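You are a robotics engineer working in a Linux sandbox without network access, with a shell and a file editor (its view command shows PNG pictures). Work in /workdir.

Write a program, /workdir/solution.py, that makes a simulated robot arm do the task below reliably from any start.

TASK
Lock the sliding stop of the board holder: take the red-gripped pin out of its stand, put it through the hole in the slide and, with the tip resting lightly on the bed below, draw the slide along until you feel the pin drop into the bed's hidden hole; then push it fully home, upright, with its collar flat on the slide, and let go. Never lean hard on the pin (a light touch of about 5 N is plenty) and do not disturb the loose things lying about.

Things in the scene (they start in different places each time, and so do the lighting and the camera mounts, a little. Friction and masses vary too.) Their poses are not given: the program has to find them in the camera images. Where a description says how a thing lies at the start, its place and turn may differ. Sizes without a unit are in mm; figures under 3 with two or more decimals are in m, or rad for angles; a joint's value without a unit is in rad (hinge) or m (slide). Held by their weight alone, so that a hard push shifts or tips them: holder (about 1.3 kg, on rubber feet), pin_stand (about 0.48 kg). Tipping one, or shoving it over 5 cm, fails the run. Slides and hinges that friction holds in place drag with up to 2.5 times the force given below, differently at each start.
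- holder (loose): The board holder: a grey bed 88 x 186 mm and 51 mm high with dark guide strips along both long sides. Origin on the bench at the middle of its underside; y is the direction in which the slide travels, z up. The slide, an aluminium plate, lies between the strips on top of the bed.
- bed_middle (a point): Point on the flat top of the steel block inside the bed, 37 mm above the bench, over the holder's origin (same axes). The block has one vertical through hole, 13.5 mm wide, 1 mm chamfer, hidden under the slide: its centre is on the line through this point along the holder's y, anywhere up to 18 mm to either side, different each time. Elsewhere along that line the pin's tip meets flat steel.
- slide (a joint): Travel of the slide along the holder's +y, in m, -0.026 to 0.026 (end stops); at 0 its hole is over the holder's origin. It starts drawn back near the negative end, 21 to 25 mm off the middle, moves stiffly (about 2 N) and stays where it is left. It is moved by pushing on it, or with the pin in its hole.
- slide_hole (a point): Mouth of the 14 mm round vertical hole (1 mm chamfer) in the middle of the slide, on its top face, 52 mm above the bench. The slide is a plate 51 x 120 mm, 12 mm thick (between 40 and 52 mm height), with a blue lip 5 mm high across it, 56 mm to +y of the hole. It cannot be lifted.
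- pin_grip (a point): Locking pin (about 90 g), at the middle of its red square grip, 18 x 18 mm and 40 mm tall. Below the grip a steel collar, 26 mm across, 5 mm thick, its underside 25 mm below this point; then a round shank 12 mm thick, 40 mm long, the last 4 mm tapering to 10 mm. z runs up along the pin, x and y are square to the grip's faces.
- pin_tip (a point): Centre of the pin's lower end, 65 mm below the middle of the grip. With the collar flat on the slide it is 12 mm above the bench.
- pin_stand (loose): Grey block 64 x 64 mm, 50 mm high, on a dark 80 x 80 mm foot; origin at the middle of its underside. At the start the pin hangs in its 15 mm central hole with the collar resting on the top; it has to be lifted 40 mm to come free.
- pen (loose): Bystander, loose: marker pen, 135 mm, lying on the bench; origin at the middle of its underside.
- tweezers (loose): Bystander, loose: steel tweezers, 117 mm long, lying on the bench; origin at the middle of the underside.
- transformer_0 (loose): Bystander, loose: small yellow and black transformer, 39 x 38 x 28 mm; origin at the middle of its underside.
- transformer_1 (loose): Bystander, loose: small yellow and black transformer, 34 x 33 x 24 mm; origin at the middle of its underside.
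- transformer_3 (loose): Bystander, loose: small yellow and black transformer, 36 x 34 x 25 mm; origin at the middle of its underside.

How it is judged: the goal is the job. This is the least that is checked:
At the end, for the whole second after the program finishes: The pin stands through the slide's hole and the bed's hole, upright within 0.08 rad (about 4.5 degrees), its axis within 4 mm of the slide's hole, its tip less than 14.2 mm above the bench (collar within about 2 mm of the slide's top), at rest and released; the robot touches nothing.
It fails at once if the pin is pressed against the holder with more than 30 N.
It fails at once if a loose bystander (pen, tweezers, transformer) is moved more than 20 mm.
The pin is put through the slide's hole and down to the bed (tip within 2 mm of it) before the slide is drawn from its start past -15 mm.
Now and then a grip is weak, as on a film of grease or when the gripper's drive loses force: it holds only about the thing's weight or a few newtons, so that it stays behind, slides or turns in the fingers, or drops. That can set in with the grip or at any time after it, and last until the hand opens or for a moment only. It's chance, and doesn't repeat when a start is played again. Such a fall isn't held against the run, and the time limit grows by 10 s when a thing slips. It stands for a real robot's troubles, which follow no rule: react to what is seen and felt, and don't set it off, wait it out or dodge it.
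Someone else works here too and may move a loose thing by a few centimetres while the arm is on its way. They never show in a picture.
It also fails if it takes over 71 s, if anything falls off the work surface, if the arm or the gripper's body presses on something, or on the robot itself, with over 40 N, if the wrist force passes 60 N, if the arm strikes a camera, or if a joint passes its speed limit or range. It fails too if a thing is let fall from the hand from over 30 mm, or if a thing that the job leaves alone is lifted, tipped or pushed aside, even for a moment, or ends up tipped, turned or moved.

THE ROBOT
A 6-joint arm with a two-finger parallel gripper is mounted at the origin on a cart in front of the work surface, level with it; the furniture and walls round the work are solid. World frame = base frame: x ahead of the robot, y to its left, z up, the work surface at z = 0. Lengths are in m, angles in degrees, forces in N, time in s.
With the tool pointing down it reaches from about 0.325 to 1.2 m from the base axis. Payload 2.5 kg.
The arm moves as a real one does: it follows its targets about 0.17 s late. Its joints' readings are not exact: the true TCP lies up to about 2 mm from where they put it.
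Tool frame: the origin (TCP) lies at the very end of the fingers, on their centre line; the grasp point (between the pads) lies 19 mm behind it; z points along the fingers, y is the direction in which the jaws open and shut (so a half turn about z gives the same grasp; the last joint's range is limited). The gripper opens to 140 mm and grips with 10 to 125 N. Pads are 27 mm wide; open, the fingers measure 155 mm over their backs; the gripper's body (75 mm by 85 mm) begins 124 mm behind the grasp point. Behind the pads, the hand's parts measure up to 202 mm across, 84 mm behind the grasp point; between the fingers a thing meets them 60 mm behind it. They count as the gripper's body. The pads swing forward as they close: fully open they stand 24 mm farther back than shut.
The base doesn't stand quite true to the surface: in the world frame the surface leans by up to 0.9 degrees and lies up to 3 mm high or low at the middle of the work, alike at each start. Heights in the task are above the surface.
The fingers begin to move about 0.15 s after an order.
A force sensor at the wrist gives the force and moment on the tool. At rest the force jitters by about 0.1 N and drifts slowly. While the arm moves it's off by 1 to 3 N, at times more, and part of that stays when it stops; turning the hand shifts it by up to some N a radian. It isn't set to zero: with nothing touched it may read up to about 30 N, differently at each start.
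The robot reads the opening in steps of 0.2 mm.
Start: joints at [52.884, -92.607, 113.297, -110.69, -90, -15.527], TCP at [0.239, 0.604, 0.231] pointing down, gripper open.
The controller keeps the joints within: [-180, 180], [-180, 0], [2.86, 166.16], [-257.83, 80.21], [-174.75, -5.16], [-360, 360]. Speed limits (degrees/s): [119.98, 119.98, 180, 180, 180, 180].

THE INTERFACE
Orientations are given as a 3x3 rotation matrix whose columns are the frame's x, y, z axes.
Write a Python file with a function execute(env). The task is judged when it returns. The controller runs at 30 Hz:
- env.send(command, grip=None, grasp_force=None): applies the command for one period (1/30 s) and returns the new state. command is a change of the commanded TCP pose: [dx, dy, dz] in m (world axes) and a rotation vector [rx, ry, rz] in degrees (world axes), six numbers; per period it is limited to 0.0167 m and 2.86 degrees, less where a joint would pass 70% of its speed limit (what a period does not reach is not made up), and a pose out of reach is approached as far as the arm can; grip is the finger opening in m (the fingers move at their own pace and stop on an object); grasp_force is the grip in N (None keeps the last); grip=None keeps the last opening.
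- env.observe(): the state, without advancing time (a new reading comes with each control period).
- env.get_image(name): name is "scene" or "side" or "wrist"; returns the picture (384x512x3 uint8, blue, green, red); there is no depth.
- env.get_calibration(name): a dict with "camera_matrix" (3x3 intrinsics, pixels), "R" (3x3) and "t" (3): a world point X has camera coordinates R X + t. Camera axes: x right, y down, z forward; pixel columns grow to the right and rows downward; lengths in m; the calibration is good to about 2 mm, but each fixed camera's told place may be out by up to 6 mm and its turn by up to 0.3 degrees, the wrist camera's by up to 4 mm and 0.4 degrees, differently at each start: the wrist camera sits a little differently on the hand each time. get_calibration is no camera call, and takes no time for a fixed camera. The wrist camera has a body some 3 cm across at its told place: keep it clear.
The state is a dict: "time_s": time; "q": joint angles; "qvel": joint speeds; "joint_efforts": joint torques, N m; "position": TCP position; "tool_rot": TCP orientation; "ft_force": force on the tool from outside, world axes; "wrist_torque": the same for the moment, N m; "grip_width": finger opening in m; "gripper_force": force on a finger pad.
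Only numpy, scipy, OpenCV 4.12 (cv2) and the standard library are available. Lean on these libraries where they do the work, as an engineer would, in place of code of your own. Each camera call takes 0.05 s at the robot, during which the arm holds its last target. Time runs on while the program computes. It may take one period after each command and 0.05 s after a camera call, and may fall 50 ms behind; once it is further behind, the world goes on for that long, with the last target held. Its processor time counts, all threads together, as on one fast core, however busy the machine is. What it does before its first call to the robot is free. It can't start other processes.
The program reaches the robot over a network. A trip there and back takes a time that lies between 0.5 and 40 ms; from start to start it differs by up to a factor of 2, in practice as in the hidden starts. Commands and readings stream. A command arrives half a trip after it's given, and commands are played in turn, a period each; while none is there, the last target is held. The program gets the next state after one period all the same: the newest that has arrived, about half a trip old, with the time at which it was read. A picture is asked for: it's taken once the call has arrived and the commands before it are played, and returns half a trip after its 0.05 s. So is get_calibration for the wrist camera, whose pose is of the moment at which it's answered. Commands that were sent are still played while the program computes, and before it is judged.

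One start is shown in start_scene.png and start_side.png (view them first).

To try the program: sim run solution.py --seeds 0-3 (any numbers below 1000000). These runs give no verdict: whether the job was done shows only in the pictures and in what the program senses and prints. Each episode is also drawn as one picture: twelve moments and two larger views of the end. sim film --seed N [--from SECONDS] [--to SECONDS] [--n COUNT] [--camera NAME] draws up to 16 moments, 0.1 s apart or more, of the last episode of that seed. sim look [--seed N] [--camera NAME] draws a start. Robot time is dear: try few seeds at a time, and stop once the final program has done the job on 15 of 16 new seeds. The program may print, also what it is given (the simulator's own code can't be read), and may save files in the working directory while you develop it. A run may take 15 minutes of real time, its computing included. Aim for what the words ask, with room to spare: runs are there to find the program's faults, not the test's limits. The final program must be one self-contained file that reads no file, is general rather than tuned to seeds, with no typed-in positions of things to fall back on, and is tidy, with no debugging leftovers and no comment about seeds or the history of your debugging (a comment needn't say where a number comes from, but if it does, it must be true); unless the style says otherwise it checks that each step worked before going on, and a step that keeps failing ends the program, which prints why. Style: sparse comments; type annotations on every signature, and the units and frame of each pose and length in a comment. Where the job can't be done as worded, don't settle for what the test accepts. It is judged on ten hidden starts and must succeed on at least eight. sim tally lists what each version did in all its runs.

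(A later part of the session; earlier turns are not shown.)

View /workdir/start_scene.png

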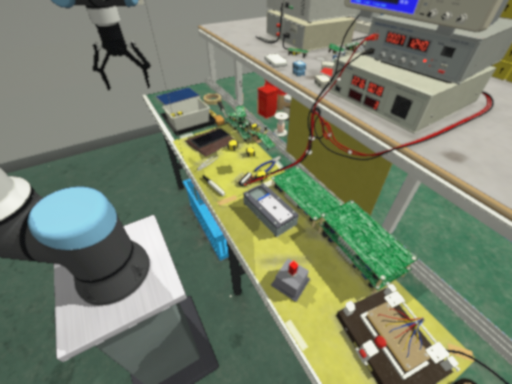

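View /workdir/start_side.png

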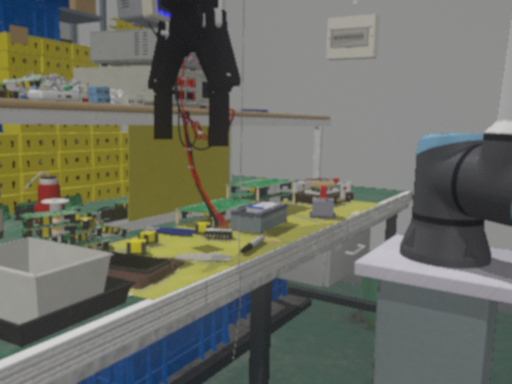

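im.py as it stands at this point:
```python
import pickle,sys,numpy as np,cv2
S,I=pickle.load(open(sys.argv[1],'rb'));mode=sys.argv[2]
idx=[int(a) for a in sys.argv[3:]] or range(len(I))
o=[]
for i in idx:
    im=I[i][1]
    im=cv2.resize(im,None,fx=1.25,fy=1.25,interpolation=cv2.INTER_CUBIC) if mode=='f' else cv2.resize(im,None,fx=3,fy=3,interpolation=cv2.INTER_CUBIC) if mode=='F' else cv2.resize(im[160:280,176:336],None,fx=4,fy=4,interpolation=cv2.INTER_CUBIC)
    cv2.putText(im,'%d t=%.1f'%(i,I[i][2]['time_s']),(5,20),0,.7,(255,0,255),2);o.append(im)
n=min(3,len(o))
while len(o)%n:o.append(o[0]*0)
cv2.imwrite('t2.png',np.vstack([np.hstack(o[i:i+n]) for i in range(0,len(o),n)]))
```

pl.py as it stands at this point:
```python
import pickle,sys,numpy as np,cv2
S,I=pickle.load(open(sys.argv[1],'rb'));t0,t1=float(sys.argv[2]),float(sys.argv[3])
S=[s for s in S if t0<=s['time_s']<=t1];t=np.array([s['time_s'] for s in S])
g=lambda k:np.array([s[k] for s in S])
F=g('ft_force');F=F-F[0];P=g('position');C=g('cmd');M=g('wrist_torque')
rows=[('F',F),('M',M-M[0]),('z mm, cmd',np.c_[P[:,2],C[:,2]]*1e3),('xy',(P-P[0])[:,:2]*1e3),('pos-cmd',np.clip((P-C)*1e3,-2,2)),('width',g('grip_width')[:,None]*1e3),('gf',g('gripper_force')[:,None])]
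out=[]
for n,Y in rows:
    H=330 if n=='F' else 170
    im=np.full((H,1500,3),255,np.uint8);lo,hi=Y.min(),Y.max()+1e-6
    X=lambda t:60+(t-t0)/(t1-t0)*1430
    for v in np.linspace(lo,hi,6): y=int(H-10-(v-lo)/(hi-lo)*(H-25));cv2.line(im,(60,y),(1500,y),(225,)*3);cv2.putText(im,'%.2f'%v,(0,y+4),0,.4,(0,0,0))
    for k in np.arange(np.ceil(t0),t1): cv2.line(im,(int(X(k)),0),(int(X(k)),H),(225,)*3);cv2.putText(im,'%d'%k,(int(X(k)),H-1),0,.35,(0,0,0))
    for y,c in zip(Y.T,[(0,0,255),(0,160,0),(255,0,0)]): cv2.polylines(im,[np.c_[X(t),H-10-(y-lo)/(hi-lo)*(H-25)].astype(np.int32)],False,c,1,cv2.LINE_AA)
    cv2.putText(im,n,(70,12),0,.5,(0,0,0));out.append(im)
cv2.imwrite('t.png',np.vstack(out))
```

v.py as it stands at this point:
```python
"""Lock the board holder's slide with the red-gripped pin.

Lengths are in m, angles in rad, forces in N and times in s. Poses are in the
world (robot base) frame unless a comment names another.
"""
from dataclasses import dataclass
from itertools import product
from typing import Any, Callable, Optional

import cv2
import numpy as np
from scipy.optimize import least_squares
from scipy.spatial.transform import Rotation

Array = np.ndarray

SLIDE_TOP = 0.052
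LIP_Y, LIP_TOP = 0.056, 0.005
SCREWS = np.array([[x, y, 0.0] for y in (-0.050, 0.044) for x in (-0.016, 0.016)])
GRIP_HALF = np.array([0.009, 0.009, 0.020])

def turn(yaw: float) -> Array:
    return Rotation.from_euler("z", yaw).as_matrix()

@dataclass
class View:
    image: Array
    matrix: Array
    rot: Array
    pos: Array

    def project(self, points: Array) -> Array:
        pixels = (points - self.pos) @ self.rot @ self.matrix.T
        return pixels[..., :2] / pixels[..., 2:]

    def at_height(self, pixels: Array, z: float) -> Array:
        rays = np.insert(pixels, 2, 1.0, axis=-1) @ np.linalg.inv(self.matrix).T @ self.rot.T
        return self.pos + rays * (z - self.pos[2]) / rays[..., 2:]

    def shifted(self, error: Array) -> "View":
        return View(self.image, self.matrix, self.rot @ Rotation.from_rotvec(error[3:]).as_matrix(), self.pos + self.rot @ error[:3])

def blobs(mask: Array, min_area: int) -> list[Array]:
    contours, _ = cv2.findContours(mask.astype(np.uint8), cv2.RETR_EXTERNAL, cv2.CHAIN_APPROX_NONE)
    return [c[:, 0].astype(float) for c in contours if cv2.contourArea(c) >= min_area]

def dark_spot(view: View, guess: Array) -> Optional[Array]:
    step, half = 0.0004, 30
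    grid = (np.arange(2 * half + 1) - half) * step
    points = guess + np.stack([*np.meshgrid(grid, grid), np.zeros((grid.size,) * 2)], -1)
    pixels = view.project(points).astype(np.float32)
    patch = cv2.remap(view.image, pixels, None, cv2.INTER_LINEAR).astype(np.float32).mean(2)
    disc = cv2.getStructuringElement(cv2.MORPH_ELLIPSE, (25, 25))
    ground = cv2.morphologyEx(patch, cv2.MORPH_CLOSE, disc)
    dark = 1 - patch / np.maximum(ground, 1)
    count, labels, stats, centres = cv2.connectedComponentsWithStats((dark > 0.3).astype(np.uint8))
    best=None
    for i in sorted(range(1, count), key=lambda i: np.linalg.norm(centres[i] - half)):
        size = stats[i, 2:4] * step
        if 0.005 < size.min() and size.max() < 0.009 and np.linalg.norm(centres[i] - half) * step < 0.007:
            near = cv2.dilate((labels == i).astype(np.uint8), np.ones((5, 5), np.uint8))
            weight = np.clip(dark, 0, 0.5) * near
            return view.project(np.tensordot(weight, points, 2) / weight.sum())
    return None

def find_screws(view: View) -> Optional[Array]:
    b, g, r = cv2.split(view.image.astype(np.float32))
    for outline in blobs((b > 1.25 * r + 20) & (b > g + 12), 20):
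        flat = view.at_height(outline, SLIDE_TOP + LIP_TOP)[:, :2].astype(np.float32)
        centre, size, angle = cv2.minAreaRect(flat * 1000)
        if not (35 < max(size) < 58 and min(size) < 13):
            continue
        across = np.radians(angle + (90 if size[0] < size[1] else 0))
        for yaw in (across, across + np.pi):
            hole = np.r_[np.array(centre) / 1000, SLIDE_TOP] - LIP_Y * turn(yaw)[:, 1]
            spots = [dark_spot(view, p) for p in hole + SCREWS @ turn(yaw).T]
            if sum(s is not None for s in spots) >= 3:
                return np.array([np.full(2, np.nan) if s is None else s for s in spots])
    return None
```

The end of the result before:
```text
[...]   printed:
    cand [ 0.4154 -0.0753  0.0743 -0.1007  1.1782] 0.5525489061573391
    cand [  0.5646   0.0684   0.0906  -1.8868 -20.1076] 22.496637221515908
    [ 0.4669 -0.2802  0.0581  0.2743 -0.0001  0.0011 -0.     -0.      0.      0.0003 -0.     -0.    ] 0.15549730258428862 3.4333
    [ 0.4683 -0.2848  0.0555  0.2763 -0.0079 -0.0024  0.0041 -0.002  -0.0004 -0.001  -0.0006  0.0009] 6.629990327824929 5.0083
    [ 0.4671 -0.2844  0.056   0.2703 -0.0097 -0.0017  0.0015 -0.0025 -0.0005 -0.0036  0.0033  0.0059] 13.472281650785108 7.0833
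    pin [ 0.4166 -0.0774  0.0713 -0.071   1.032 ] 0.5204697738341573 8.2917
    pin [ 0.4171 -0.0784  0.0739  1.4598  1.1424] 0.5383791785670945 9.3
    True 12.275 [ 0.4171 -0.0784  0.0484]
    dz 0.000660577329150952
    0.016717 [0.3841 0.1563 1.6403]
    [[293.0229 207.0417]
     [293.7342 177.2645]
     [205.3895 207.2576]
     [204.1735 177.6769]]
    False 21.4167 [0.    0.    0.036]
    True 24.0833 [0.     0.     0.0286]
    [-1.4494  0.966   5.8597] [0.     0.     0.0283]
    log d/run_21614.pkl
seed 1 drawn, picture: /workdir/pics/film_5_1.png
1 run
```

```bash
cd /workdir; python3 im.py d/run_21614.pkl z 3 4 5 6 7 8 9 10 11; python3 pl.py d/run_21614.pkl 10 39
```

View /workdir/t2.png

View /workdir/t.png

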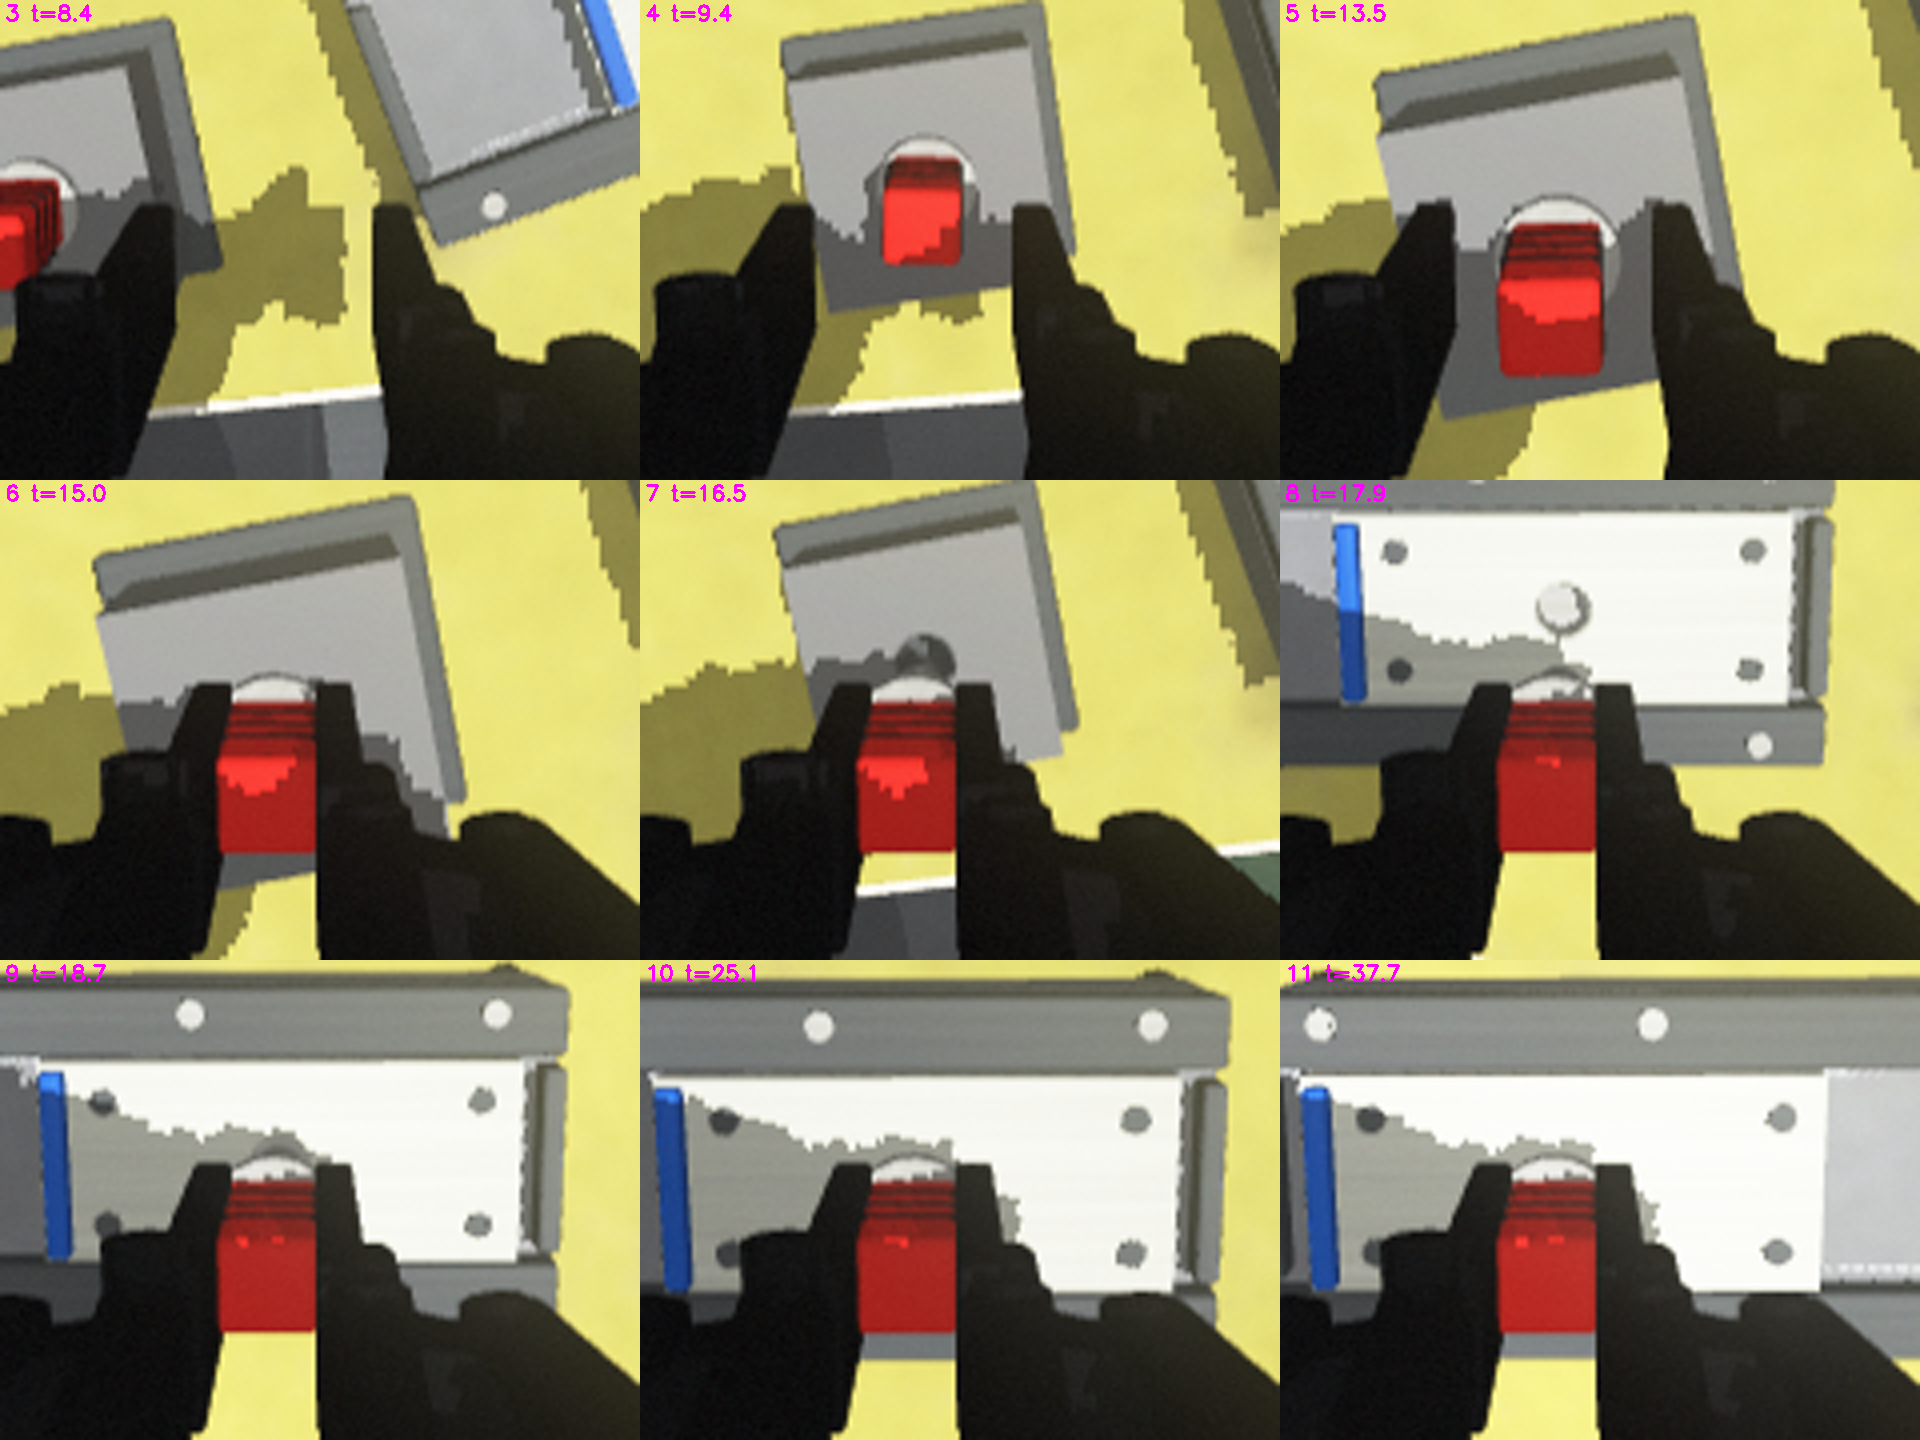

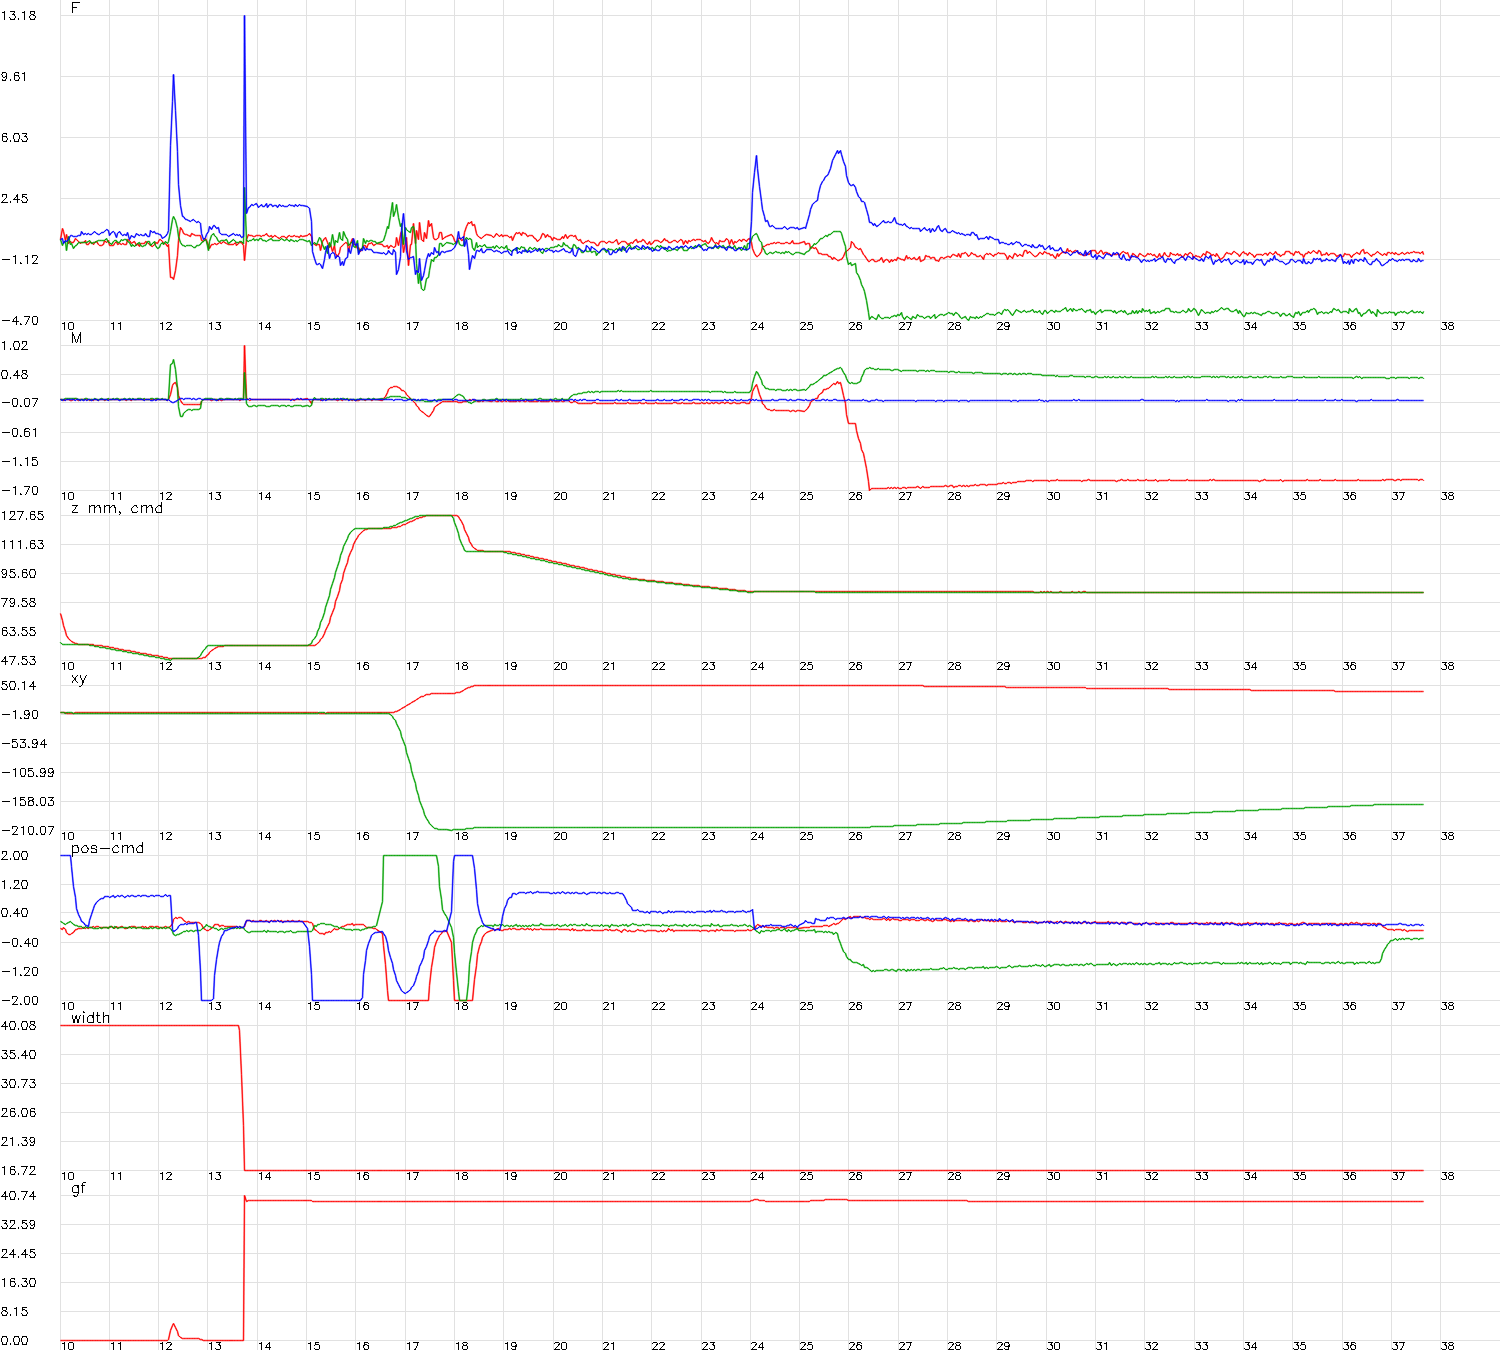

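```bash
cd /workdir; cat > solution.py <<'E'
"""Lock the board holder's slide with the red-gripped pin.

Lengths are in m, angles in rad, forces in N and times in s. Positions and
rotations are in the world frame unless a comment names another.
"""
from dataclasses import dataclass, replace
from itertools import combinations, product
from typing import Any, Optional

import cv2
import numpy as np
from scipy.optimize import least_squares
from scipy.spatial.transform import Rotation

Array = np.ndarray

PERIOD = 1 / 30  # s
UP = np.array([0.0, 0.0, 1.0])
STILL = np.zeros(3)
FLIP = np.diag([1.0, -1.0, -1.0])
MIN_REACH = 0.335  # m from the base axis
SURVEY = np.array([0.40, -0.15, 0.25])  # m, world: TCP place that overlooks the bench

# Heights above the bench, m.
SLIDE_TOP, BED_TOP, GRIP_IN_STAND = 0.052, 0.037, 0.075
# Slide frame (origin at the hole's mouth), m.
LIP_Y, LIP_TOP = 0.056, 0.005
SCREWS = np.array([[x, y, 0.0] for y in (-0.050, 0.044) for x in (-0.016, 0.016)])
LONGEST_DRAW = 0.046  # m along the slide's y
# Pin frame (origin in the middle of the grip), m.
GRIP_CORNERS = np.array(list(product((-0.009, 0.009), (-0.009, 0.009), (-0.020, 0.020))))
COLLAR, TIP = 0.025, 0.065  # m below the origin
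HOLD = 0.0185  # m from the origin down to the TCP: fingertips just above the collar
HOME_DEPTH = TIP - COLLAR - (SLIDE_TOP - BED_TOP)  # m from resting on the bed to home

WIDE, OPEN = 0.140, 0.040  # m, finger openings
OPEN_SETBACK = 0.0012  # m, tool z: fingertips at OPEN stand this far behind the TCP
GRIP_FORCE, TOUCH = 40.0, 4.5  # N
CREEP, FEED, DRAW = 0.0035, 0.010, 0.005  # m/s
PRESS_GAIN, YIELD_GAIN = 0.00016, 0.0006  # m/s per N, vertical and sideways

FAN = np.array([f(np.linspace(0, 2 * np.pi, 32, endpoint=False)) for f in (np.cos, np.sin)])


class Retry(Exception):
    """A step did not work; the job is taken up again from what the camera shows."""


def turn(yaw: float) -> Array:
    return Rotation.from_euler("z", yaw).as_matrix()


def spin(vector: Array) -> Array:
    return Rotation.from_rotvec(vector).as_matrix()


def wrap(angle: float, period: float) -> float:
    return (angle + period / 2) % period - period / 2


def reachable(point: Array) -> Array:
    """The point (m, world), moved outward if it is too near the base."""
    return np.r_[point[:2] * max(1.0, MIN_REACH / np.linalg.norm(point[:2])), point[2]]


@dataclass
class Pose:
    pos: Array  # m, world
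    rot: Array  # columns are the frame's axes in the world

    @property
    def yaw(self) -> float:
        return float(np.arctan2(self.rot[1, 0], self.rot[0, 0]))


@dataclass
class View:
    image: Array
    matrix: Array
    pos: Array  # m, world: the camera's centre
    rot: Array  # columns are the camera's axes in the world

    def project(self, points: Array) -> Array:
        """Pixels of points (m, world)."""
        pixels = (points - self.pos) @ self.rot @ self.matrix.T
        return pixels[..., :2] / pixels[..., 2:]

    def at_height(self, pixels: Array, z: float) -> Array:
        """Points (m, world) at height z (m, world) seen at these pixels."""
        rays = np.insert(pixels, 2, 1.0, axis=-1) @ np.linalg.inv(self.matrix).T @ self.rot.T
        return self.pos + rays * (z - self.pos[2]) / rays[..., 2:]

    def corrected(self, error: Array) -> "View":
        """Apply a mounting error: shift (m) and rotation vector (rad), camera frame."""
        return replace(self, pos=self.pos + self.rot @ error[:3], rot=self.rot @ spin(error[3:]))


Sighting = tuple[View, Array]


def outlines(mask: Array, min_area: int) -> list[Array]:
    contours, _ = cv2.findContours(mask.astype(np.uint8), cv2.RETR_EXTERNAL, cv2.CHAIN_APPROX_NONE)
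    return [c[:, 0].astype(float) for c in contours if cv2.contourArea(c) >= min_area]


def red_outlines(view: View) -> list[Array]:
    blue, green, red = cv2.split(view.image.astype(np.float32))
    other = np.maximum(blue, green)
    mask = ((red > 1.6 * other) & (red > other + 22)).astype(np.uint8)
    return outlines(cv2.morphologyEx(mask, cv2.MORPH_CLOSE, np.ones((3, 3), np.uint8)), 50)


def dark_spot(view: View, guess: Array) -> Optional[Array]:
    """Pixel at the centre of a dark screw head near guess (m, world)."""
    step = 0.0004  # m per cell of the level patch round the guess
    grid = np.arange(-30, 31) * step
    points = guess + np.stack([*np.meshgrid(grid, grid), np.zeros((grid.size, grid.size))], -1)
    patch = cv2.remap(view.image, view.project(points).astype(np.float32), None, cv2.INTER_LINEAR)
    patch = patch.astype(np.float32).mean(2)
    disc = cv2.getStructuringElement(cv2.MORPH_ELLIPSE, (25, 25))
    dark = 1 - patch / np.maximum(cv2.morphologyEx(patch, cv2.MORPH_CLOSE, disc), 1)
    search = (np.linalg.norm(points - guess, axis=-1) < 0.007).astype(np.uint8)
    _, level, _, (col, row) = cv2.minMaxLoc(cv2.GaussianBlur(dark, (0, 0), 0.0015 / step), search)
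    _, labels, stats, _ = cv2.connectedComponentsWithStats((dark > 0.6 * level).astype(np.uint8))
    size = stats[labels[row, col], 2:4] * step
    if level < 0.12 or size.min() < 0.004 or size.max() > 0.009:
        return None
    near = cv2.dilate((labels == labels[row, col]).astype(np.uint8), np.ones((5, 5), np.uint8))
    weight = np.clip(dark - 0.2 * level, 0, 0.7 * level) * near
    return view.project(np.tensordot(weight, points, 2) / weight.sum())


def place_slide(view: View, screws: Array, z: float) -> tuple[Pose, float]:
    """The slide's pose from one view, its top being at z (m, world), and the misfit (m)."""
    seen = ~np.isnan(screws[:, 0])
    found = view.at_height(screws[seen], z)[:, :2] @ [1, 1j]
    model = np.c_[SCREWS[seen, :2] @ [1, 1j], np.ones(seen.sum())]
    heading, hole = np.linalg.lstsq(model, found, rcond=None)[0]
    misfit = np.abs(model @ [heading, hole] - found).max()
    return Pose(np.array([hole.real, hole.imag, z]), turn(np.angle(heading))), misfit


def find_screws(view: View) -> Optional[Array]:
    """Pixels of the slide's four screws (NaN where hidden), sought beside its blue lip."""
    blue, green, red = cv2.split(view.image.astype(np.float32))
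    for outline in outlines((blue > 1.25 * red + 20) & (blue > green + 12), 20):
        flat = view.at_height(outline, SLIDE_TOP + LIP_TOP)[:, :2].astype(np.float32)
        centre, size, degrees = cv2.minAreaRect(flat)
        if not (0.035 < max(size) < 0.058 and min(size) < 0.013):
            continue
        across = np.radians(degrees + (90 if size[0] < size[1] else 0))
        for rot in (turn(across), turn(across + np.pi)):
            hole = np.r_[centre, SLIDE_TOP] - LIP_Y * rot[:, 1]
            spots = [dark_spot(view, point) for point in hole + SCREWS @ rot.T]
            seen = [i for i, spot in enumerate(spots) if spot is not None]
            for keep in [*combinations(seen, 4), *combinations(seen, 3)]:
                screws = np.array([spots[i] if i in keep else [np.nan] * 2 for i in range(4)])
                if place_slide(view, screws, SLIDE_TOP)[1] < 0.0006:
                    return screws
    return None


def fit_slide(sightings: list[Sighting]) -> tuple[Pose, Array, float]:
    """Solve for the slide's pose and the camera's mounting error; also gives the chi-square."""
    def residuals(x: Array) -> Array:
        screws = x[:3] + SCREWS @ (spin(np.r_[x[4:6], 0]) @ turn(x[3])).T
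        misses = [view.corrected(x[6:]).project(screws) - seen for view, seen in sightings]
        return np.r_[np.nan_to_num(misses).ravel() / 0.25, x[4:6] / 0.01, x[6:9] / 0.003, x[9:] / 0.005]

    start, _ = place_slide(*sightings[-1], SLIDE_TOP)
    fit = least_squares(residuals, np.r_[start.pos, start.yaw, np.zeros(8)], x_scale=0.001, max_nfev=12)
    return Pose(fit.x[:3], turn(fit.x[3])), fit.x[6:], 2 * fit.cost


def fit_pin(sightings: list[Sighting], start: Pose, z_spread: float, tilt_spread: float) -> tuple[Pose, float]:
    """Fit the grip's box to its red outlines; also gives the misfit in pixels.

    The spreads (m, rad) say how far height and tilt are likely to be from the start's.
    """
    extents = [(outline @ FAN).max(0) for _, outline in sightings]

    def pose(x: Array) -> Pose:
        return Pose(start.pos + x[:3], start.rot @ spin(np.r_[x[3:5], 0]) @ spin(UP * x[5]))

    def residuals(x: Array) -> Array:
        pin = pose(x)
        corners = pin.pos + GRIP_CORNERS @ pin.rot.T
        misses = [(view.project(corners) @ FAN).max(0) - extent - x[6]
                  for (view, _), extent in zip(sightings, extents)]
        return np.r_[np.ravel(misses), x[2] / z_spread, x[3:5] / tilt_spread, 3 * (x[6] - 1)]

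    fits = [least_squares(residuals, np.r_[np.zeros(5), roll, 1], max_nfev=10,
                          x_scale=[0.001] * 3 + [0.05] * 3 + [1]) for roll in (0, np.pi / 4)]
    best = min(fits, key=lambda fit: fit.cost)
    return pose(best.x), float(np.sqrt(np.mean(best.fun[:-4] ** 2)))


class Arm:
    def __init__(self, env: Any) -> None:
        self.env = env
        self.state = env.observe()
        self.pos = np.array(self.state["position"])  # m, world: commanded TCP
        self.rot = np.array(self.state["tool_rot"])
        self.zero = np.array(self.state["ft_force"])
        self.mount_error = np.zeros(6)  # m and rad, camera frame
        self.opening = WIDE  # m
        self.held_width: Optional[float] = None  # m

    @property
    def force(self) -> Array:
        return self.state["ft_force"] - self.zero

    def step(self, shift: Array = STILL, rotation: Array = STILL) -> None:
        """One period; shift (m) and rotation vector (rad) are in world axes."""
        self.state = self.env.send(np.r_[shift, np.degrees(rotation)], self.opening, GRIP_FORCE)
        self.pos, self.rot = self.pos + shift, spin(rotation) @ self.rot
        if self.held_width is not None and abs(self.state["grip_width"] - self.held_width) > 0.003:
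            self.held_width = None
            raise Retry("the pin slipped in the fingers")

    def wait(self, seconds: float) -> None:
        for _ in range(round(seconds / PERIOD)):
            self.step()

    def halt(self) -> None:
        """Take back the part of the command that the arm has not yet followed."""
        self.step(self.state["position"] - self.pos)

    def tare(self) -> None:
        self.wait(0.2)
        readings = []
        for _ in range(5):
            self.step()
            readings.append(self.state["ft_force"])
        self.zero = np.mean(readings, axis=0)

    def move(self, pos: Array, rot: Optional[Array] = None, speed: float = 0.4, limit: float = 20.0) -> None:
        """Go straight to pos (m, world) at up to speed (m/s); stop if the force changes by limit (N)."""
        shift = pos - self.pos
        rotation = STILL if rot is None else Rotation.from_matrix(rot @ self.rot.T).as_rotvec()
        length, angle = np.linalg.norm(shift), np.linalg.norm(rotation)
        seconds = max(np.pi / 2 * length / speed, 1.15 * angle, 2 * np.sqrt(length), 0.2)
        before = self.force
        for share in np.diff(-np.cos(np.linspace(0, np.pi, int(seconds / PERIOD) + 2)) / 2):
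            self.step(shift * share, rotation * share)
            if np.linalg.norm(self.force - before) > limit:
                self.halt()
                raise Retry("the hand met something on its way")

    def look(self) -> View:
        self.wait(0.35)
        for _ in range(10):
            if np.linalg.norm(self.state["position"] - self.pos) < 0.0003:
                break
            self.step()
        image = self.env.get_image("wrist")
        told = self.env.get_calibration("wrist")
        view = View(image, told["camera_matrix"], -told["R"].T @ told["t"], told["R"].T)
        return view.corrected(self.mount_error)

    def give_way(self) -> Array:
        """Level velocity (m/s, world) that relieves a sideways force."""
        side = self.force * [1, 1, 0]
        size = max(np.linalg.norm(side), 1e-6)
        return side / size * min(YIELD_GAIN * max(size - 0.8, 0), 0.004)

    def lower(self, floor: float, speed: float) -> bool:
        """Feel down to floor (TCP height, m, world); True if something bears a light touch first."""
        touching, resting = False, 0
        deadline = self.state["time_s"] + (self.pos[2] - floor) / speed + 4
        while self.pos[2] > floor:
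            load = self.force[2]
            if load > 2 and not touching:
                self.step(UP * (self.state["position"][2] - self.pos[2]))
                touching, speed, light = True, min(speed, CREEP), 0
            elif touching:
                light = light + 1 if load < 1.5 else 0
                touching = light < 10
            rate = PRESS_GAIN * (load - TOUCH) if touching else -speed
            self.step((UP * rate + self.give_way()) * PERIOD)
            resting = resting + 1 if load > TOUCH - 1.2 else 0
            if resting >= 10 or self.state["time_s"] > deadline:
                return True
        return False

    def close(self) -> None:
        for self.opening in np.linspace(self.opening, 0.012, 14):
            self.step()
        self.opening = 0.0
        self.wait(0.35)
        if not 0.014 < self.state["grip_width"] < 0.020:
            raise Retry("the fingers did not close on the grip's faces")
        self.held_width = self.state["grip_width"]

    def release(self) -> None:
        self.held_width = None
        for self.opening in np.linspace(self.state["grip_width"], OPEN, 8):
            self.step()
        self.wait(0.3)


class Job:
    def __init__(self, env: Any) -> None:
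        self.arm = Arm(env)
        self.slide: Optional[Pose] = None  # the mouth of the slide's hole
        self.pin: Optional[Pose] = None  # the middle of the grip, where last known
        self.height_checked = False
        self.drawn = 0.0  # m along the slide's y since the start
        self.grip_edge = 0.0  # m, tool x: see top_edge

    @property
    def hand_yaw(self) -> float:
        """Yaw of the hand that lines its jaws up with the slide's travel."""
        return wrap(self.slide.yaw, np.pi)

    def survey(self) -> View:
        self.arm.opening = WIDE
        self.arm.move(SURVEY, FLIP)
        return self.arm.look()

    def pick_out_pin(self, view: View) -> Pose:
        """Of the red things in view, the one shaped like the upright grip."""
        fits = []
        for outline in red_outlines(view):
            flat = view.at_height(outline, GRIP_IN_STAND)
            if 0.014 < np.ptp(flat, axis=0).max() < 0.065:
                fits.append(fit_pin([(view, outline)], Pose(flat.mean(0), np.eye(3)), 0.005, 0.005))
        pin, misfit = min(fits, key=lambda fit: fit[1], default=(None, np.inf))
        print("DBG survey", [(f[0].pos, f[1]) for f in fits])
        if misfit > 1.2:
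            raise Retry("no upright pin is in sight")
        return pin

    def calibrate(self, view: View) -> None:
        """Find the slide, and the camera's true mounting from views with the hand turned."""
        screws = find_screws(view)
        if screws is None:
            raise Retry("the slide is not in sight")
        sightings = [(view, screws)]
        slide, _ = place_slide(view, screws, SLIDE_TOP)
        for swing in (0.7, -0.7, 0.6, -0.6, 0.0, 0.7):
            hand = turn(wrap(slide.yaw, np.pi) + swing) @ FLIP
            self.arm.move(reachable(slide.pos + 0.08 * UP - 0.05 * hand[:, 0]), hand)
            view = self.arm.look()
            screws = find_screws(view)
            if screws is None:
                continue
            sightings.append((view, screws))
            slide, error, chi_square = fit_slide(sightings)
            print("DBG cal", slide.pos, slide.yaw, error, chi_square, np.isnan(screws).sum() // 2)
            if chi_square > 20 * len(sightings):
                sightings = sightings[-1:]
                slide, _ = place_slide(view, screws, SLIDE_TOP)
            elif len(sightings) >= 3:
                self.slide, self.arm.mount_error = slide, error
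                return
        raise Retry("the views of the slide do not agree")

    def sight_slide(self, view: View) -> bool:
        screws = find_screws(view)
        if screws is not None:
            seen, _ = place_slide(view, screws, self.slide.pos[2])
            print("DBG slide", seen.pos - self.slide.pos, seen.yaw - self.slide.yaw, np.isnan(screws).sum() // 2)
            self.slide = seen
        return screws is not None

    def grasp_rot(self) -> Array:
        """Hand rotation square to the grip's faces, as near the slide's heading as can be."""
        options = [self.pin.rot @ turn(k * np.pi / 2) @ FLIP for k in range(4)]
        return max(options, key=lambda rot: rot[:, 0] @ turn(self.hand_yaw)[:, 0])

    def measure_pin(self) -> None:
        """Fix the pin's pose from two close views, ending with the hand above it."""
        self.arm.opening = WIDE
        for _ in range(3):
            sightings = []
            aside = np.copysign(0.06, self.arm.pos[1] - self.pin.pos[1])
            for offset in ([-0.02, aside, 0.05], [0, 0, 0.05]):
                hand = turn(Pose(STILL, self.grasp_rot()).yaw) @ FLIP
                self.arm.move(reachable(self.pin.pos + offset), hand)
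                view = self.arm.look()
                centres = [(view.at_height(o.mean(0), self.pin.pos[2]), o) for o in red_outlines(view)]
                centre, outline = min(centres, key=lambda c: np.linalg.norm(c[0] - self.pin.pos),
                                      default=(np.full(3, np.inf), None))
                if np.linalg.norm(centre - self.pin.pos) > 0.08:
                    self.pin = None
                    raise Retry("the pin is not where it was")
                sightings.append((view, outline))
                self.pin, _ = fit_pin(sightings[-1:], Pose(centre, np.eye(3)), 0.001, 0.002)
            pin, misfit = fit_pin(sightings, self.pin, 0.02, 0.002)
            print("DBG pin", pin.pos, pin.yaw, misfit, self.arm.state["time_s"])
            if misfit > 0.75:
                pin, misfit = fit_pin(sightings, self.pin, 0.02, 0.2)
                print("DBG tilted", pin.pos, pin.rot[:, 2], misfit)
            if misfit < 1.0 and pin.rot[2, 2] > np.cos(0.3):
                self.pin = pin
                self.sight_slide(sightings[0][0])
                return
        self.pin = None
        raise Retry("the pin is not standing upright")

    def pin_in_slide(self) -> bool:
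        tip = self.pin.pos - TIP * self.pin.rot[:, 2] - self.slide.pos
        return np.linalg.norm(tip[:2]) < 0.006 and tip[2] < -0.007

    def pin_home(self) -> bool:
        rise = self.pin.pos[2] - COLLAR - self.slide.pos[2]
        return self.pin_in_slide() and rise < 0.005 and self.pin.rot[2, 2] > np.cos(0.07)

    def check_height(self, hand: Array) -> None:
        """Touch the stand's top beside the pin to correct the heights the camera gives."""
        arm = self.arm
        expected = self.pin.pos[2] - COLLAR - OPEN_SETBACK
        arm.move(np.r_[self.pin.pos[:2], expected + 0.008], hand, 0.1, 8)
        arm.tare()
        while arm.force[2] < 2:
            if arm.pos[2] < expected - 0.008:
                raise Retry("the stand is not under the fingers")
            arm.step(-UP * 0.005 * PERIOD)
        arm.halt()
        rise = UP * (arm.pos[2] - expected)
        print("DBG rise", rise)
        arm.mount_error[:3] += self.camera_axes.T @ rise
        self.pin.pos, self.slide.pos = self.pin.pos + rise, self.slide.pos + rise
        self.height_checked = True

    def top_edge(self, view: View) -> tuple[float, float]:
        """Slopes (tool x per tool z) of the rays that graze the held grip at the front and back."""
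        hand, middle = self.arm.rot, view.project(self.arm.pos + 0.01 * UP)
        near = [o for o in red_outlines(view) if cv2.pointPolygonTest(np.float32(o), middle, True) > -25]
        if not near:
            raise Retry("the pin is not in the hand")
        rays = (view.at_height(max(near, key=len), 0.0) - view.pos) @ hand
        slopes = rays[:, 0] / rays[:, 2]
        return slopes.max(), slopes.min()

    def slippage(self, view: View) -> float:
        """How far (m, tool z) the pin has slid out of the hand since it was grasped."""
        camera = (view.pos - self.arm.pos) @ self.arm.rot
        back = -0.009 - camera[0]  # m, tool x: from the camera to the grip's back face
        edges = self.top_edge(view)
        print("DBG slip", back / edges[1] - back / self.grip_edge[1], np.subtract(edges, self.grip_edge))
        return back / edges[1] - back / self.grip_edge[1]

    def grasp(self) -> None:
        arm, hand = self.arm, self.grasp_rot()
        arm.opening = OPEN
        arm.move(self.pin.pos + 0.035 * self.pin.rot[:, 2], hand)
        self.camera_axes = arm.look().rot
        if not self.height_checked:
            self.check_height(hand)
        arm.move(self.pin.pos - HOLD * self.pin.rot[:, 2], hand, 0.06, 15)
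        arm.tare()
        arm.close()
        self.grip_edge = self.top_edge(arm.look())

    def lift(self) -> None:
        arm, start = self.arm, self.arm.pos
        arm.move(np.r_[start[:2], max(start[2] + 0.02, self.slide.pos[2] + TIP - HOLD + 0.022)], speed=0.1)
        slid = self.slippage(arm.look())
        if slid > 0.004:
            arm.tare()
            arm.lower(start[2] + slid + 0.005, FEED)
            arm.lower(start[2], CREEP)
            raise Retry("the pin slid while it was lifted")

    def insert(self) -> None:
        """Put the held pin through the slide's hole until its tip rests on the bed."""
        arm = self.arm
        for miss in ([0, 0], [0, 0], [0.0025, 0], [-0.0025, 0], [0, 0.0025], [0, -0.0025]):
            hand = turn(self.hand_yaw) @ FLIP
            arm.move(self.slide.pos + (TIP - HOLD + 0.025) * UP - 0.02 * hand[:, 0], hand, 0.25, 12)
            view = arm.look()
            slid = self.slippage(view)
            if not self.sight_slide(view):
                arm.move(reachable(arm.pos + 0.05 * UP - 0.04 * hand[:, 0]))
                if not self.sight_slide(arm.look()):
                    raise Retry("the slide is not in sight")
                continue
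            hand = turn(self.hand_yaw) @ FLIP
            mouth = self.slide.pos + hand @ np.r_[miss, 0] + (TIP - HOLD + slid) * UP  # m, world: TCP
            bed = mouth[2] - (SLIDE_TOP - BED_TOP)
            arm.move(np.r_[mouth[:2], max(arm.pos[2] - 0.008, mouth[2] + 0.005)], hand, 0.1, 8)
            arm.move(mouth + 0.004 * UP, hand, 0.05, 8)
            arm.tare()
            if not arm.lower(mouth[2] - 0.007, CREEP * 1.5):
                if not arm.lower(bed + 0.003, FEED):
                    arm.lower(bed - 0.007, CREEP)
                print("DBG bed", arm.pos - mouth, arm.force, arm.state["time_s"])
                if slid > 0.004:
                    raise Retry("the pin slid while it was carried")
                return
            arm.move(arm.pos + 0.015 * UP, speed=0.05)
        raise Retry("the pin does not go into the slide's hole")

    def draw(self) -> float:
        """Draw the slide until the pin drops; gives the TCP height (m, world) it had on the bed."""
        arm, along = self.arm, self.slide.rot[:, 1]
        across = np.cross(along, UP)
        bed, sense = self.slide.pos[2] - (SLIDE_TOP - BED_TOP) + TIP - HOLD, 1
        if not arm.lower(bed - 0.006, CREEP):
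            return bed
        bed, turns = arm.pos[2], 0
        while turns < 3:
            ahead = arm.force @ along * sense
            if arm.force[2] < 1.5:
                print("DBG drop", self.drawn, arm.force, arm.state["time_s"])
                arm.move(arm.pos + along * sense * 0.0008)
                self.drawn += sense * 0.0008
                if not arm.lower(bed - 0.005, CREEP):
                    return bed
            elif ahead < -12 or (self.drawn > LONGEST_DRAW if sense > 0 else self.drawn < 0):
                sense, turns = -sense, turns + 1
            press = UP * PRESS_GAIN * (arm.force[2] - TOUCH)
            arm.step((along * sense * DRAW + press + across * (arm.give_way() @ across)) * PERIOD)
            self.drawn += sense * DRAW * PERIOD
            bed += 0.1 * (arm.pos[2] - bed)
        raise Retry("the bed's hole was not felt")

    def push_home(self, bed: float) -> None:
        """Push until the collar bears; bed is the TCP height (m, world) with the tip on the bed."""
        arm, home = self.arm, bed - HOME_DEPTH
        stopped = arm.lower(home + 0.003, FEED) or arm.lower(home - 0.005, CREEP)
        print("DBG home", arm.pos[2] - home, arm.force, arm.state["time_s"])
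        if not stopped or arm.pos[2] > home + 0.002:
            raise Retry("the collar did not come to rest on the slide")

    def let_go(self) -> None:
        arm = self.arm
        if arm.opening == 0:
            self.pin = Pose(arm.pos + HOLD * UP, np.eye(3))
        arm.release()
        arm.move(arm.pos + 0.065 * UP, speed=0.15)

    def attempt(self) -> None:
        if self.slide is None or self.pin is None:
            view = self.survey()
            self.pin = self.pick_out_pin(view)
            if self.slide is None:
                self.calibrate(view)
        self.measure_pin()
        if self.pin_home():
            return
        in_slide = self.pin_in_slide()
        self.grasp()
        if in_slide:
            hand = turn(self.hand_yaw) @ FLIP
            self.arm.move(self.slide.pos + (TIP - HOLD - 0.010) * UP, hand, 0.02)
            self.arm.tare()
        else:
            self.lift()
            self.insert()
        self.push_home(self.draw())
        self.let_go()
        self.measure_pin()
        print("DBG end", self.pin.pos - self.slide.pos)
        if not self.pin_home():
            raise Retry("the pin is not seen to be home")


def execute(env: Any) -> None:
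    job = Job(env)
    for _ in range(5):
        try:
            job.attempt()
            print(f"The slide is locked after {job.arm.state['time_s']:.1f} s.")
            return
        except Retry as trouble:
            print(f"At {job.arm.state['time_s']:.1f} s: {trouble}.")
            job.let_go()
    print("Giving up: the job kept failing.")
E
sed -i '1a np.set_printoptions(precision=4,suppress=True,linewidth=200)' wrap.py
cat solution.py wrap.py > dev.py; sim run dev.py --seeds 2-3
```

```text
seed 2: ran (40.7 s, 0.07 s of it while the program computed)
  peaks (forces smoothed over 0.04 s; joint_speed as a share of its limit): {'wrist_N': 10.68, 'joint_speed': 0.55}; upsets: ['holder was moved 19 mm at 4.0 s']
  printed:
    DBG survey [(array([ 0.4009, -0.3602,  0.0726]), 0.3355629482439478), (array([ 0.4221, -0.5363,  0.0258]), 2.358766633570565)]
    DBG cal [ 0.4481 -0.136   0.0536] -0.24202824609401086 [-0.0202 -0.0184 -0.0037  0.0328 -0.0066 -0.0045] 135.90395068275095 0
    DBG cal [ 0.4337 -0.1665  0.0535] -0.24541579847819084 [-0.0011 -0.002  -0.0004  0.0015 -0.0015 -0.0003] 2.0069626969347043 0
    DBG cal [ 0.4337 -0.1665  0.0536] -0.24457529298966943 [-0.0011 -0.002  -0.0004  0.0014 -0.0014 -0.0008] 2.684394789779187 0
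    DBG pin [ 0.4025 -0.3564  0.0751] 0.9987206519130675 0.5234360666732264 10.975
    DBG rise [0.     0.     0.0021]
    DBG slip -0.00019680378535291698 [-0.0005 -0.0004]
    DBG slip 0.0015889136327063291 [-0.0005  0.0034]
    DBG slide [-0.      0.0001  0.    ] -0.0011985228693059125 0
    DBG bed [-0.0001  0.0001 -0.0194] [-0.7781  0.6886  4.3789] 26.0833
    DBG drop 0.01933333333333334 [-0.4583 -2.3575  1.0785] 30.8833
    DBG home 0.00023159297318623567 [-0.6611  0.6584  4.7203] 36.1167
    DBG pin [ 0.4378 -0.147   0.0777] -0.2257560984630039 0.41133154132803124 39.2583
    DBG slide [0.0045 0.0182 0.    ] 0.004539894246772147 0
    DBG end [-0.0004  0.0012  0.022 ]
    The slide is locked after 39.3 s.
    log d/run_11865.pkl
seed 3: ran (43.68 s, 0.1 s of it while the program computed)
  peaks (forces smoothed over 0.04 s; joint_speed as a share of its limit): {'wrist_N': 8.83, 'joint_speed': 0.55}; upsets: ['holder was moved 25 mm at 3.9 s']
  printed:
    DBG survey [(array([ 0.4257, -0.5336,  0.0264]), 2.3317355220779095), (array([0.4385, 0.0268, 0.0742]), 0.20789607506811128)]
    DBG cal [ 0.4533 -0.1864  0.0565] 0.05279999125534455 [ 0.0047  0.0225  0.0046 -0.0246 -0.0034 -0.0024] 89.53095891183386 0
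    DBG cal [ 0.4733 -0.1631  0.0558] 0.053058453087671306 [0.0002 0.     0.     0.0001 0.0002 0.    ] 0.7734611240406308 0
    DBG cal [ 0.4733 -0.163   0.0559] 0.05090776170107954 [ 0.0002  0.0001  0.     -0.0001 -0.0004  0.0021] 2.348417997405817 0
    DBG pin [0.4385 0.0256 0.0751] 0.8608760960655827 0.32864496244705216 11.6167
    DBG slide [0.     0.0004 0.    ] -0.0012589515635007612 0
    DBG rise [-0.     -0.     -0.0014]
    DBG slip -0.0002788896388971618 [-0.0005 -0.0006]
    DBG slip -0.0002832825035041231 [-0.0043 -0.0006]
    DBG slide [-0.     -0.0009  0.    ] 0.0032094061960234385 0
    DBG bed [-0.0001  0.0001 -0.0161] [-0.821   0.7144  4.1661] 26.675
    DBG drop 0.031833333333333276 [ 0.4396 -2.7381  1.0128] 33.975
    DBG home 0.0003899643294310237 [-0.7434  0.4527  4.4194] 39.1083
    DBG pin [ 0.471  -0.1319  0.0755] 0.037315604433135446 0.38137555848600563 42.25
    DBG slide [-0.0012  0.0307  0.    ] -0.0028768071587440686 0
    DBG end [-0.0011  0.0008  0.021 ]
    The slide is locked after 42.2 s.
    log d/run_11173.pkl
seed 2 drawn, picture: /workdir/pics/film_7_2.png
seed 3 drawn, picture: /workdir/pics/film_7_3.png
2 run
```

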